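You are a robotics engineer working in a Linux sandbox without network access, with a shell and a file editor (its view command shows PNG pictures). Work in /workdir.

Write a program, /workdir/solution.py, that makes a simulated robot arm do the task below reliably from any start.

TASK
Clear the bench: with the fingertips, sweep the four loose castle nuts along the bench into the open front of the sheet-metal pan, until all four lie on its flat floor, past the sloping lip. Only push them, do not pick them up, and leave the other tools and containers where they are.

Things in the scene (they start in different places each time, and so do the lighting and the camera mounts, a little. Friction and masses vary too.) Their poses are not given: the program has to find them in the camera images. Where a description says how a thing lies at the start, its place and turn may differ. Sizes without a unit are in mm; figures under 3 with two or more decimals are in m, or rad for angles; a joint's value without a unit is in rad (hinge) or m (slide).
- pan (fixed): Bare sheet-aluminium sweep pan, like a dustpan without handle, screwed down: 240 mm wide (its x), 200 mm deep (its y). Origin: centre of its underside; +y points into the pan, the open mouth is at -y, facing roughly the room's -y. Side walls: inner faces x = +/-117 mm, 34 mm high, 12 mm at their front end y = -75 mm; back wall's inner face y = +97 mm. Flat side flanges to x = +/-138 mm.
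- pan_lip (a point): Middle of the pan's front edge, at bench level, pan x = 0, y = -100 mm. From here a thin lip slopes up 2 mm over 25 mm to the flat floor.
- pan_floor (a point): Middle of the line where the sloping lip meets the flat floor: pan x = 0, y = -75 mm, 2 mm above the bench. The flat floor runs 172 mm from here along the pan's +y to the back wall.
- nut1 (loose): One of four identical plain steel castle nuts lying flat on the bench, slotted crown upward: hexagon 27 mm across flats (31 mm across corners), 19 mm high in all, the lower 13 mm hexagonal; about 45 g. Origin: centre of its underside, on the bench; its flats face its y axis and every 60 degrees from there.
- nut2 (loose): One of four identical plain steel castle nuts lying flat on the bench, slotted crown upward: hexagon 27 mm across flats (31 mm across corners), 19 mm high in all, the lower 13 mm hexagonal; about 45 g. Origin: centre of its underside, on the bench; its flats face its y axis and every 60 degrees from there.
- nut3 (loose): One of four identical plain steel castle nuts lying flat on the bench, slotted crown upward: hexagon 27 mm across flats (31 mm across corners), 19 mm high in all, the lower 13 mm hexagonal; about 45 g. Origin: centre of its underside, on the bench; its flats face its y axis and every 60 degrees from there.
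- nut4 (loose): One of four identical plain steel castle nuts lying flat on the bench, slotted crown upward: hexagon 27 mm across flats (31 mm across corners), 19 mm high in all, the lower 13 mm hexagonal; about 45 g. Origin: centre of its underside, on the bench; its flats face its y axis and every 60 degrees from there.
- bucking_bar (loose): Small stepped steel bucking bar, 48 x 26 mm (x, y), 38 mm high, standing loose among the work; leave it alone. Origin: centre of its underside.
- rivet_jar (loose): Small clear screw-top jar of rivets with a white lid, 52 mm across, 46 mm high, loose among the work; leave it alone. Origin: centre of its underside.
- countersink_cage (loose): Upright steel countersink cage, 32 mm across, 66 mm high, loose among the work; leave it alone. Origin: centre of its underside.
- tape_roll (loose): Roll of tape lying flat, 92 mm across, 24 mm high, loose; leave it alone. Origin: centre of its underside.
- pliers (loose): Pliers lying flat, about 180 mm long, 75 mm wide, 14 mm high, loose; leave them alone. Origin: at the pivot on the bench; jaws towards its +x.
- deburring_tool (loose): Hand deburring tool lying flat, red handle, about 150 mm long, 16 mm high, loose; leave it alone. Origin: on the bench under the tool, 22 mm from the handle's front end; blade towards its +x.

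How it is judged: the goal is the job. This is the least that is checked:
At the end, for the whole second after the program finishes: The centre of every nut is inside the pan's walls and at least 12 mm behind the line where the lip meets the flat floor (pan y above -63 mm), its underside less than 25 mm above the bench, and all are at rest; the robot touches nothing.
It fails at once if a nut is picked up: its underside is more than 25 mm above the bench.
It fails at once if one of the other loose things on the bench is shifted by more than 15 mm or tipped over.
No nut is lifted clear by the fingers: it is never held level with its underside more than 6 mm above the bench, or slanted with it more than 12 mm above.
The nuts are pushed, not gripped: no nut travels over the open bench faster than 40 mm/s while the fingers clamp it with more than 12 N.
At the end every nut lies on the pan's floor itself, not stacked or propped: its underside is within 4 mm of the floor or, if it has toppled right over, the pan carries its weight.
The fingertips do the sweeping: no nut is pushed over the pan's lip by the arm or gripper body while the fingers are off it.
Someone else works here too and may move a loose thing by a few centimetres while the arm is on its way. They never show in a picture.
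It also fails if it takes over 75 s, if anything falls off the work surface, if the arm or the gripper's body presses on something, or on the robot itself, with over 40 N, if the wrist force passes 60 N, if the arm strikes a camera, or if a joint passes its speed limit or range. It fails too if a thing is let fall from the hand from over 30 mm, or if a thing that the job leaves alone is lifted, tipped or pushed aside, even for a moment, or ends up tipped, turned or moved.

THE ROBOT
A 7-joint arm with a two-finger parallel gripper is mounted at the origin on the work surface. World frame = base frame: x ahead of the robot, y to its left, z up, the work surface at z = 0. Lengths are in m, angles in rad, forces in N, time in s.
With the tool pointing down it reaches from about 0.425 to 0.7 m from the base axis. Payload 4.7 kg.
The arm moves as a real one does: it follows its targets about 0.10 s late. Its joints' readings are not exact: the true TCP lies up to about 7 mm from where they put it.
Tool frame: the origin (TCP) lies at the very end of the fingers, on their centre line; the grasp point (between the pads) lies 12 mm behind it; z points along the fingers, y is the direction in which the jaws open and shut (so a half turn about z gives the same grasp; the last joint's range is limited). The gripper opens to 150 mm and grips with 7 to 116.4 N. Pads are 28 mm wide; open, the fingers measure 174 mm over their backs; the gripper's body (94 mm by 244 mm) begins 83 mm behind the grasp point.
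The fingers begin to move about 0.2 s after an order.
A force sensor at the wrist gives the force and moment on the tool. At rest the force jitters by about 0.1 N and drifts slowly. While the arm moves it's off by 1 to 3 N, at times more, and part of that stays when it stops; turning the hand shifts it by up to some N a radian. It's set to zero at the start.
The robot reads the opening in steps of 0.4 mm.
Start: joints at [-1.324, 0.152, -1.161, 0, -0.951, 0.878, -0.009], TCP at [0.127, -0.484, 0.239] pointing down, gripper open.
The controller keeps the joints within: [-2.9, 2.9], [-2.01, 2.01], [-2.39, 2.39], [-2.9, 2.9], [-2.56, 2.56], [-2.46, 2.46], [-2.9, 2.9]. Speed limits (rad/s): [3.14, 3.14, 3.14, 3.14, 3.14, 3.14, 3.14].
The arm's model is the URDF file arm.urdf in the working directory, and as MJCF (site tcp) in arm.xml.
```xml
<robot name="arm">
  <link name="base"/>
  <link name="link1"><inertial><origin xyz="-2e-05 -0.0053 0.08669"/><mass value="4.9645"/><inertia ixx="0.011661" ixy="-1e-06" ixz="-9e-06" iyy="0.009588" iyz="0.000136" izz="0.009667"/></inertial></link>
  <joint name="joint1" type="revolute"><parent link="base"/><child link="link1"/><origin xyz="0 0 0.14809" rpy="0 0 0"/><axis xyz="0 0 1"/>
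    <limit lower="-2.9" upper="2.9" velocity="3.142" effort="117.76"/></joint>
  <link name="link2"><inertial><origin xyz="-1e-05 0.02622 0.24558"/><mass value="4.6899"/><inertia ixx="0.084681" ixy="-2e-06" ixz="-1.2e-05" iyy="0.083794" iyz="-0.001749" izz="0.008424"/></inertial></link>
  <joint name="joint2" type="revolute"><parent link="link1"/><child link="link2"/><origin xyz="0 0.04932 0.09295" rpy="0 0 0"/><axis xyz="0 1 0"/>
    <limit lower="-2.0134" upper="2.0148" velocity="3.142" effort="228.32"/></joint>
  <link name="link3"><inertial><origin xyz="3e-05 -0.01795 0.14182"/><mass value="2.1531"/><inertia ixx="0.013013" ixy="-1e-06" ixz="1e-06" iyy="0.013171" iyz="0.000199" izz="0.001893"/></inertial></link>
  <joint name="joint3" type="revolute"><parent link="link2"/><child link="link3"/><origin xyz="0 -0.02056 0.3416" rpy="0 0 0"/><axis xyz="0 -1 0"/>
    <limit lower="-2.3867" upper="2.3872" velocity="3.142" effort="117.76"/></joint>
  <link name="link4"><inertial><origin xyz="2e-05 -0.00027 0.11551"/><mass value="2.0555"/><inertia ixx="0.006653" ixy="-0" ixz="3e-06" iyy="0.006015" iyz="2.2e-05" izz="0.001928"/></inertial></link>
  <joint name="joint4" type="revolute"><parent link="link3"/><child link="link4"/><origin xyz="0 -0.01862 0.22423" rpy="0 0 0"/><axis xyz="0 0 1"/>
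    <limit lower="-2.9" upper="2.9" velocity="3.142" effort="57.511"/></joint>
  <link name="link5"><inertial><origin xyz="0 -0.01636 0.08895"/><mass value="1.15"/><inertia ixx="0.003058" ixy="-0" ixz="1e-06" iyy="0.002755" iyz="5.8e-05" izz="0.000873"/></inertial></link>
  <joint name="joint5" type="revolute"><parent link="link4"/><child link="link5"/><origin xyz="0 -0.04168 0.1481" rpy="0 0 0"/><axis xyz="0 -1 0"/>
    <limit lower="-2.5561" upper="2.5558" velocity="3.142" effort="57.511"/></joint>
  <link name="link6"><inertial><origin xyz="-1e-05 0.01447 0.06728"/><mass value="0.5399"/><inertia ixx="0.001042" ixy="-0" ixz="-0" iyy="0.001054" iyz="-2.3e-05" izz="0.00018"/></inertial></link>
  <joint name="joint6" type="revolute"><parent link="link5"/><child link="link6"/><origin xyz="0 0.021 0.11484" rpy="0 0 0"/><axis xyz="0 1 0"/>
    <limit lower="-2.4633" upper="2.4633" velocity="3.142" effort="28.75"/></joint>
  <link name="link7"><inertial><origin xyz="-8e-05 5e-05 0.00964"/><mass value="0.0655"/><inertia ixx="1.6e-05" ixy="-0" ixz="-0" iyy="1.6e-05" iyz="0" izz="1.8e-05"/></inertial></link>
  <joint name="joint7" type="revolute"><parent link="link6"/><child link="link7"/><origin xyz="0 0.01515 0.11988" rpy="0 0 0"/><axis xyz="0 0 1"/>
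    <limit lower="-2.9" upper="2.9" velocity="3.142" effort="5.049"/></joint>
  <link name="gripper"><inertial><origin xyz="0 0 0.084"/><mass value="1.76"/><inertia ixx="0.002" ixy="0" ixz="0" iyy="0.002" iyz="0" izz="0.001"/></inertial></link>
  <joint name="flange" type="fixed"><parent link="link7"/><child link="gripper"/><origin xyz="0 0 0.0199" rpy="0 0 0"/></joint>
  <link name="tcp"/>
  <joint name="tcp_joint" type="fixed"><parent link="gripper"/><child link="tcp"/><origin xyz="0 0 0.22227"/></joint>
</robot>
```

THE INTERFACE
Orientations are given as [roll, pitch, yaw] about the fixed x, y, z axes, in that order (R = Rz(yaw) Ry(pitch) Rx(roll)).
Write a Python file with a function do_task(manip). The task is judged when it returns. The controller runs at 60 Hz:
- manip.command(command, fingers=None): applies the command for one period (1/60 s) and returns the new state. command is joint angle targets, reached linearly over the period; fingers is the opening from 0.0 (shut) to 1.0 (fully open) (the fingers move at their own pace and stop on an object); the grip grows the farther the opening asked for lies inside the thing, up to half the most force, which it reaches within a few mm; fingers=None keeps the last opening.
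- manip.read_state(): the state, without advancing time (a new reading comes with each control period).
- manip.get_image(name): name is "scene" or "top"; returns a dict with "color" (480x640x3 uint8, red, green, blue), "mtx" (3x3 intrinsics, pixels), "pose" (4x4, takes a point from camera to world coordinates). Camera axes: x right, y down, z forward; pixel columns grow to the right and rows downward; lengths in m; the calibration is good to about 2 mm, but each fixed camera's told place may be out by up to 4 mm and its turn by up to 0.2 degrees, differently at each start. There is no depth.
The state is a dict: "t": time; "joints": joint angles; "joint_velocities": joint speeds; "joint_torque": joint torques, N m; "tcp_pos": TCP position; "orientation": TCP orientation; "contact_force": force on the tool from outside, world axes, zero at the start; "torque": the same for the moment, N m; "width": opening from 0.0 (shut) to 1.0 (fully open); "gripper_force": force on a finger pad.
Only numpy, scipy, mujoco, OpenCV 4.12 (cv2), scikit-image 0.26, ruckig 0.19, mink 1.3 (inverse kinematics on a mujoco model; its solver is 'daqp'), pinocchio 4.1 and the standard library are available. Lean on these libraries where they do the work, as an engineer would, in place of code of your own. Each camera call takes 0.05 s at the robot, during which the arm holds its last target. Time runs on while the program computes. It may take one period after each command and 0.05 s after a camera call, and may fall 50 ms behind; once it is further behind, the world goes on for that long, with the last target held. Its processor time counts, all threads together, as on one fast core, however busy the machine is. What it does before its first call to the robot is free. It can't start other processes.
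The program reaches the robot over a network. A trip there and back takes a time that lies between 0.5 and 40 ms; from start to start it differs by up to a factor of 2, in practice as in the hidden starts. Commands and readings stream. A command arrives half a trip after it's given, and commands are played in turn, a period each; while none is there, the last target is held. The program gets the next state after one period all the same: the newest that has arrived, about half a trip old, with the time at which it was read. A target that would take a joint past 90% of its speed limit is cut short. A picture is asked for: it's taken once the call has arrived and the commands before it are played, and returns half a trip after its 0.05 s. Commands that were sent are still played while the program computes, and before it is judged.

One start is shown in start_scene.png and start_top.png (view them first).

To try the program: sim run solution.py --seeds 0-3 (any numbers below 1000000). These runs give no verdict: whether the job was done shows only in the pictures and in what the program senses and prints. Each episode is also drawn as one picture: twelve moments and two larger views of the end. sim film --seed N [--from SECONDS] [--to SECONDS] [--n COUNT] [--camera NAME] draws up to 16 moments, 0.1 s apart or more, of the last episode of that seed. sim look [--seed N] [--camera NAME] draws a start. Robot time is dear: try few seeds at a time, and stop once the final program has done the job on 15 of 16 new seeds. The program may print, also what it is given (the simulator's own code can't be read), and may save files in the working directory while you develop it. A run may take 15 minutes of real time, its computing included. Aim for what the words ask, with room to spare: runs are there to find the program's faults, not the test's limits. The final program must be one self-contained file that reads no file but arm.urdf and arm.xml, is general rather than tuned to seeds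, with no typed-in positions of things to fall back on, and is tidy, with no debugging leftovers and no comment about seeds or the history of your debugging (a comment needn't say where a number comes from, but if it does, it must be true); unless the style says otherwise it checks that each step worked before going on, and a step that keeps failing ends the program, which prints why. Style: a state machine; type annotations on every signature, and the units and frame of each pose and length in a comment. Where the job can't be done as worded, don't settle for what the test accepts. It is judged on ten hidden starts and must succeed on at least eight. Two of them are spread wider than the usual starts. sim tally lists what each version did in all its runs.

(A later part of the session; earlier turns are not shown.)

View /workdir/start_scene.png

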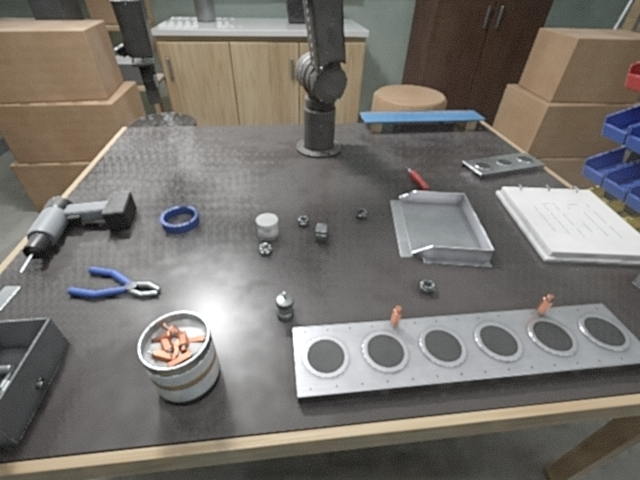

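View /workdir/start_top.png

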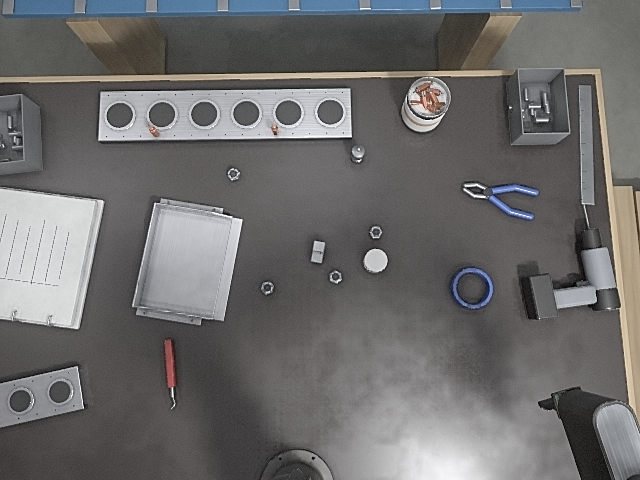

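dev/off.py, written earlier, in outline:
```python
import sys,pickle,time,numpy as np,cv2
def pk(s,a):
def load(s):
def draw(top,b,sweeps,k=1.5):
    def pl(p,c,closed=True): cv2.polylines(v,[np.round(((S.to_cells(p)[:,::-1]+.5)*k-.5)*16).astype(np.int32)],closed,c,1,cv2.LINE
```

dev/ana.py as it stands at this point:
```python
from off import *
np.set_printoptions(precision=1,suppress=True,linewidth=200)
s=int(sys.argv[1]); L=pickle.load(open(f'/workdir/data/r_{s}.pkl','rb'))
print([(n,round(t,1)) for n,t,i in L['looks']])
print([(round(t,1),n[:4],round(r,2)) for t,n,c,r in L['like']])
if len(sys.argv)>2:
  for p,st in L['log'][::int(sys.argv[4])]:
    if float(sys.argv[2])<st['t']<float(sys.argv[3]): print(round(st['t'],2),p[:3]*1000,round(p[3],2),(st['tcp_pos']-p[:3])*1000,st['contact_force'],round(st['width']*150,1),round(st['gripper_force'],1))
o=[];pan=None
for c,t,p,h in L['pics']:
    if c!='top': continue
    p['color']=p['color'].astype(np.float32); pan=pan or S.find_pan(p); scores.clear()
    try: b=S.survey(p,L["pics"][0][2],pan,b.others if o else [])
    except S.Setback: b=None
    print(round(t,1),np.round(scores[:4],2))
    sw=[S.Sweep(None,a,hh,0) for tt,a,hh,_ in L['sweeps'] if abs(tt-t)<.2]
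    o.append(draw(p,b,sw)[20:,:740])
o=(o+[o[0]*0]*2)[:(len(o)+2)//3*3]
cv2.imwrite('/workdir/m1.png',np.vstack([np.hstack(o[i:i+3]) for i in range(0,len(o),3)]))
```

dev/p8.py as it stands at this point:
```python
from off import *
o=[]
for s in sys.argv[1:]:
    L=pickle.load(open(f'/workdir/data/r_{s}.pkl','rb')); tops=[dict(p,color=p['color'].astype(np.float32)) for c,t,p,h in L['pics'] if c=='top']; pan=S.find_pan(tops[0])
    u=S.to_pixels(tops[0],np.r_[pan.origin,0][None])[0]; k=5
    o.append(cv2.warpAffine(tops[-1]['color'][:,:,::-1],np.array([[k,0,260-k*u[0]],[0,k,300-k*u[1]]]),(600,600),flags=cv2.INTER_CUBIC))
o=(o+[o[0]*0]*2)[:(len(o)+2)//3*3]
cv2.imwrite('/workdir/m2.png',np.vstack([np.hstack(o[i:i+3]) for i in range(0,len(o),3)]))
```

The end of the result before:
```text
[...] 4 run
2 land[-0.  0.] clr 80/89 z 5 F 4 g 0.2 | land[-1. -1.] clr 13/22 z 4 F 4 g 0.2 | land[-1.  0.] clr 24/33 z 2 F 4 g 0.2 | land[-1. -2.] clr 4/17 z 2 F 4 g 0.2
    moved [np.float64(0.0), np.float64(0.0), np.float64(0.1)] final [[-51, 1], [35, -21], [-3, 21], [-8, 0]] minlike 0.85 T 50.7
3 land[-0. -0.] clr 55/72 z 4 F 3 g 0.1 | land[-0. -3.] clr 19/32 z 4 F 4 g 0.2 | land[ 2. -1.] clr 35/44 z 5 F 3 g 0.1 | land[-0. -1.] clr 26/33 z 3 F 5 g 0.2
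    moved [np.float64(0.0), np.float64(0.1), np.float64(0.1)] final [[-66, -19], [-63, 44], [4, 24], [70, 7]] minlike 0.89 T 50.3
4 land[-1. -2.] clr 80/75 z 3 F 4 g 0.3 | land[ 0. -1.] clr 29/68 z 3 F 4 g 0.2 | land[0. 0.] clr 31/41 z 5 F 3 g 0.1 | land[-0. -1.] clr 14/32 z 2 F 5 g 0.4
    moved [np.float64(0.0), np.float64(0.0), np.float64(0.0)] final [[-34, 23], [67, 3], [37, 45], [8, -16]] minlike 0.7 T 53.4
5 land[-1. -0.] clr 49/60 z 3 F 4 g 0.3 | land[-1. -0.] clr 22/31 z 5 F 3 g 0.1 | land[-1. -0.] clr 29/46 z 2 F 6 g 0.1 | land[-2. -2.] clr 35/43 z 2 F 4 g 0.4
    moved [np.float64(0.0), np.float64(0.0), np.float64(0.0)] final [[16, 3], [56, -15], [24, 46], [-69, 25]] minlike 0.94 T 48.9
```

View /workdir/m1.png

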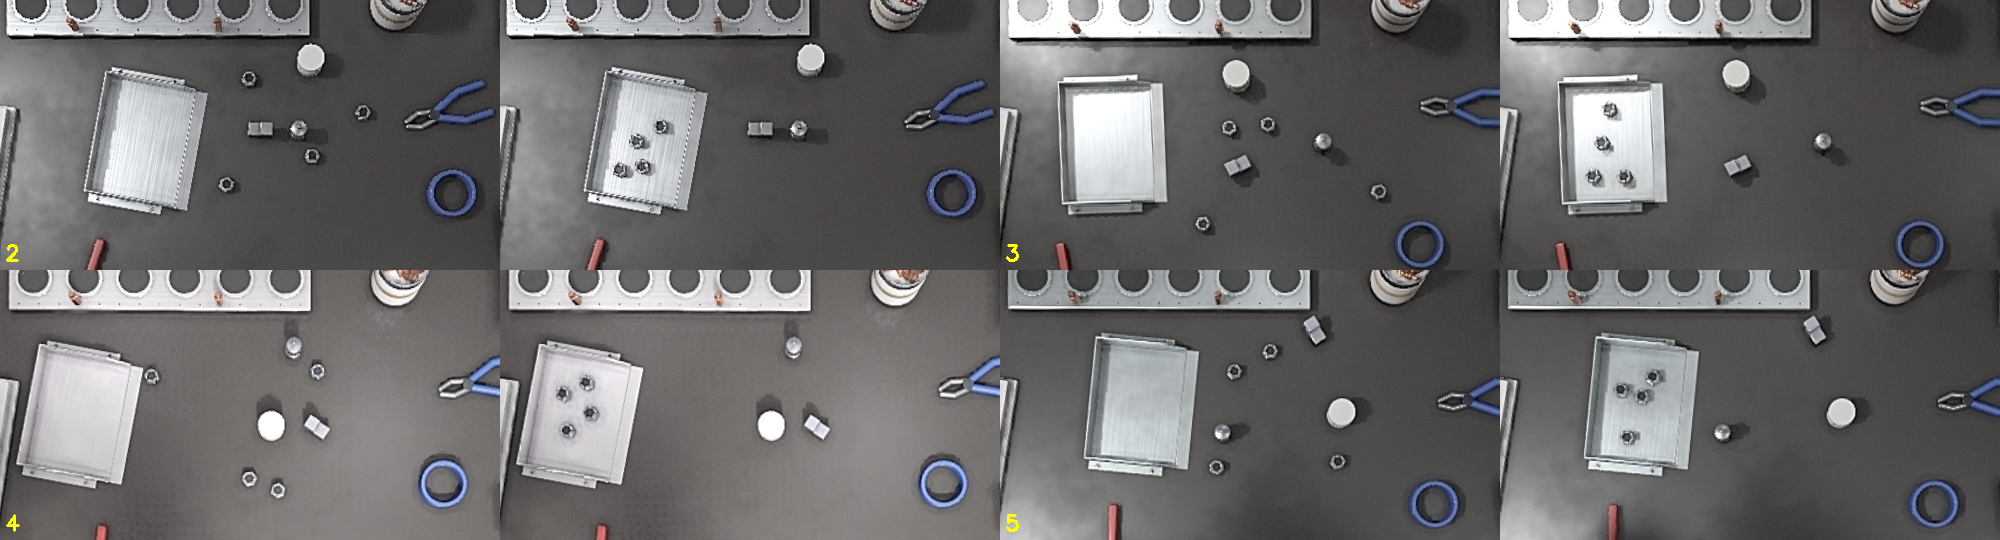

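```bash
cd /workdir; python3 dev/ana.py 2 42.3 45.5 5 | cut -c1-200; cat > dev/p12.py <<'E'
from off import *
np.set_printoptions(precision=2,suppress=True,linewidth=200)
o=[]
for s in sys.argv[1:]:
    L=pickle.load(open(f'/workdir/data/r_{s}.pkl','rb')); tops=[dict(p,color=p['color'].astype(np.float32)) for c,t,p,h in L['pics'] if c=='top']; pan=S.find_pan(tops[0]); top=tops[-1]
    f=S.edge_field(top,.016); g=cv2.cvtColor(S.rectify(top,.016),cv2.COLOR_RGB2GRAY); g0=cv2.cvtColor(S.rectify(tops[0],.016),cv2.COLOR_RGB2GRAY)
    m=lambda r:S.match(f,*S.around(S.circle(r),.002))
    ch=np.linalg.norm(S.gradient(S.rectify(top,.016)-S.rectify(tops[0],.016),.6),axis=2); ch=ch/(ch+10); r=np.linalg.norm(np.mgrid[-9:10,-9:10],axis=0)*2; k=(r>6)&(r<16)
    ring=cv2.filter2D(ch,-1,(k/k.sum()).astype(np.float32)); bore=-m(.0078)
    i,j=S.to_cells(pan.origin).astype(int); cr=lambda a:cv2.resize(a[i-55:i+55,j-45:j+45].clip(0,255).astype(np.uint8),None,fx=3,fy=3,interpolation=cv2.INTER_CUBIC)
    o.append(np.hstack([cr(g),cr(bore*300),cr(-m(.0095)*300),cr(128+m(.0138)*150),cr(ring*300),cr(ring*bore*450)]))
    for sc in (bore,ring*bore):
        al=np.zeros(S.SHAPE,np.uint8); S.paint(al,pan.to_map(S.rectangle(.117,.1))); al&=cv2.GaussianBlur(ch,(0,0),3)>.35; row=[]
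        for _ in range(6): b,c=S.peak(sc,al); S.paint(al,S.circle(.025)+c,0); row.append(b)
        print(s,np.array(row))
cv2.imwrite('/workdir/m2.png',np.vstack(o))
E
python3 dev/p12.py 2 3 4 5
```

View /workdir/m1.png

View /workdir/m2.png

```text
[('look', 0.0), ('calibrate', 0.0), ('withdraw', 8.7), ('look', 10.4), ('plan', 10.4), ('approach', 10.4), ('lower', 12.8), ('push', 13.7), ('withdraw', 17.1), ('look', 19.1), ('plan', 19.1), ('approa
[(12.8, 'nut', 0.9), (13.7, 'nut', 1.0), (21.5, 'nut', 0.86), (21.5, 'nut', 0.88), (21.5, 'buck', 0.97), (21.5, 'coun', 0.98), (22.4, 'nut', 1.0), (22.4, 'nut', 0.85), (22.4, 'buck', 0.99), (22.4, 'co
42.33 [696.7  20.9 114.2] 0.78 [-38.2  69.5  -1.6] [ 3.2 -0.9  5. ] 20.2 0.0
42.42 [716.7 -20.2 111.1] 0.76 [-25.6  44.6  -2.1] [ 3.8 -2.4  2.7] 20.2 0.0
42.5 [727.1 -45.2 108. ] 0.74 [-15.6  18.4  -3. ] [ 2.7 -9.2  2.8] 20.2 0.0
42.58 [730.4 -53.6 105.3] 0.72 [-7.7 -1.3 -4.3] [ 2.4 -2.9  2.6] 20.2 0.0
42.67 [730.6 -54.1 105. ] 0.72 [ -4.  -14.   -7.1] [ 1.  -4.3  2.2] 20.2 0.0
42.75 [730.6 -54.1 105. ] 0.72 [ -3.5 -13.2  -7. ] [-0.3 -2.   1.8] 20.2 0.0
42.83 [730.6 -54.1 105. ] 0.72 [-1.8 -8.  -3.9] [0.5 1.9 3.9] 20.2 0.0
42.92 [730.6 -54.1 105. ] 0.72 [-1.  -5.2 -2.7] [0.5 0.2 3.2] 20.2 0.0
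43.08 [730.6 -54.1 105. ] 0.72 [-0.4 -0.8 -1.4] [0.2 0.  3.3] 20.2 0.0
43.16 [730.6 -54.1 103. ] 0.72 [-0.2  0.8  0.9] [ 0.1 -0.2  3.6] 20.2 0.0
43.24 [730.6 -54.1  93.6] 0.72 [-0.1  2.1 10.2] [ 0.2 -0.1  2.9] 20.2 0.0
43.33 [730.6 -54.1  79. ] 0.72 [ 0.6  2.8 21.8] [-1.5  0.4  7.7] 20.2 0.0
43.41 [730.6 -54.1  64. ] 0.72 [ 2.6  3.1 23.2] [1.5 0.6 2.3] 20.2 0.0
43.49 [730.6 -54.1  49. ] 0.72 [ 2.8  3.1 24.6] [ 0.5 -0.2  3.8] 20.2 0.0
43.58 [730.6 -54.1  34. ] 0.72 [ 3.   3.1 24.8] [ 0.1 -0.5  3.6] 20.2 0.0
43.66 [730.6 -54.1  19.6] 0.72 [ 2.9  3.1 24. ] [0.3 0.1 3.5] 20.2 0.0
43.74 [730.6 -54.1  10.7] 0.72 [ 2.6  3.1 18.2] [ 0.4 -0.2  2.7] 20.2 0.0
43.83 [730.6 -54.1   8.9] 0.72 [1.8 3.2 7.8] [1.1 0.4 0.9] 20.2 0.0
43.91 [730.6 -54.1   8.9] 0.72 [0.8 3.3 2.8] [-0.  -0.1  1.7] 20.2 0.0
43.99 [730.6 -54.1   8.9] 0.72 [1.7 3.2 2.7] [ 0.7 -0.1  3.4] 20.2 0.0
44.08 [730.6 -54.1   8.9] 0.72 [1.5 2.8 2. ] [ 0.6 -0.1  3. ] 20.2 0.0
44.16 [730.6 -54.1   8.9] 0.72 [0.8 2.2 1.5] [ 0.2 -0.   2.9] 20.2 0.0
44.24 [730.6 -54.1   8.9] 0.72 [0.7 1.1 1.2] [0.3 0.1 3.2] 20.2 0.0
44.39 [730.6 -54.1   8.9] 0.72 [0.2 0.2 0.4] [0.  0.1 3.1] 20.2 0.0
44.48 [730.  -53.5   8.9] 0.72 [ 0.6 -0.6  0. ] [-0.1 -0.1  3.5] 20.2 0.0
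44.56 [728.7 -52.2   8.9] 0.72 [ 1.3 -1.8 -1.1] [0.2 0.  3.7] 20.2 0.0
44.64 [726.7 -50.1   8.9] 0.72 [ 0.9 -3.7 -4.4] [ 0.6 -0.2  2.7] 20.2 0.0
44.73 [724.1 -47.2   8.9] 0.72 [ 0.1 -6.3 -6.2] [-0.3 -0.   1.9] 20.2 0.0
44.81 [721.1 -43.5   8.6] 0.7 [ 1.7 -9.4 -3.9] [ 0.4 -0.1  3.1] 20.2 0.0
44.89 [718.3 -39.1   8. ] 0.64 [  2.5 -12.6  -1.4] [-0.2 -2.7  3.9] 20.2 0.0
44.98 [715.8 -34.3   7.4] 0.55 [  2.5 -11.6  -0.6] [-0.2 -0.8  2.8] 20.2 0.0
45.06 [713.2 -29.4   6.8] 0.44 [  2.6 -10.2  -0.6] [ 0.7 -0.2  3.1] 20.2 0.0
45.14 [710.  -24.5   6.1] 0.3 [ 3.2 -9.2 -0.6] [0.2 0.1 3.4] 20.2 0.0
45.23 [705.9 -19.9   5.9] 0.16 [ 4.4 -8.4 -1. ] [-0.6  0.3  3.5] 20.2 0.1
45.31 [699.9 -16.5   5.9] 0.06 [ 6.5 -6.8 -1.4] [0.4 0.9 2.8] 20.2 0.1
45.39 [692.3 -16.4   5.9] 0.08 [ 8.8 -2.3 -1.4] [0.4 0.7 3. ] 20.2 0.1
45.48 [684.9 -18.6   5.9] 0.21 [ 9.2  4.1 -1.2] [-0.4  0.6  2.5] 20.2 0.0
0.0 [0.8 0.8 0.8 0.8]
10.4 [0.8 0.8 0.8 0.7]
19.1 [0.8 0.8 0.8 0.4]
29.2 [0.8 0.7 0.4 0.7]
40.8 [0.8 0.4 0.8 0.7]
50.7 [0.4 0.7 0.7 0.7]
2 [0.74 0.74 0.73 0.57 0.49 0.42]
2 [0.53 0.52 0.5  0.4  0.18 0.14]
3 [0.79 0.79 0.77 0.7  0.51 0.36]
3 [0.55 0.55 0.54 0.5  0.19 0.17]
4 [0.84 0.81 0.81 0.75 0.33 0.32]
4 [0.55 0.53 0.52 0.49 0.09 0.08]
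5 [0.81 0.81 0.8  0.79 0.19 0.13]
5 [0.53 0.53 0.52 0.5  0.07 0.05]
```

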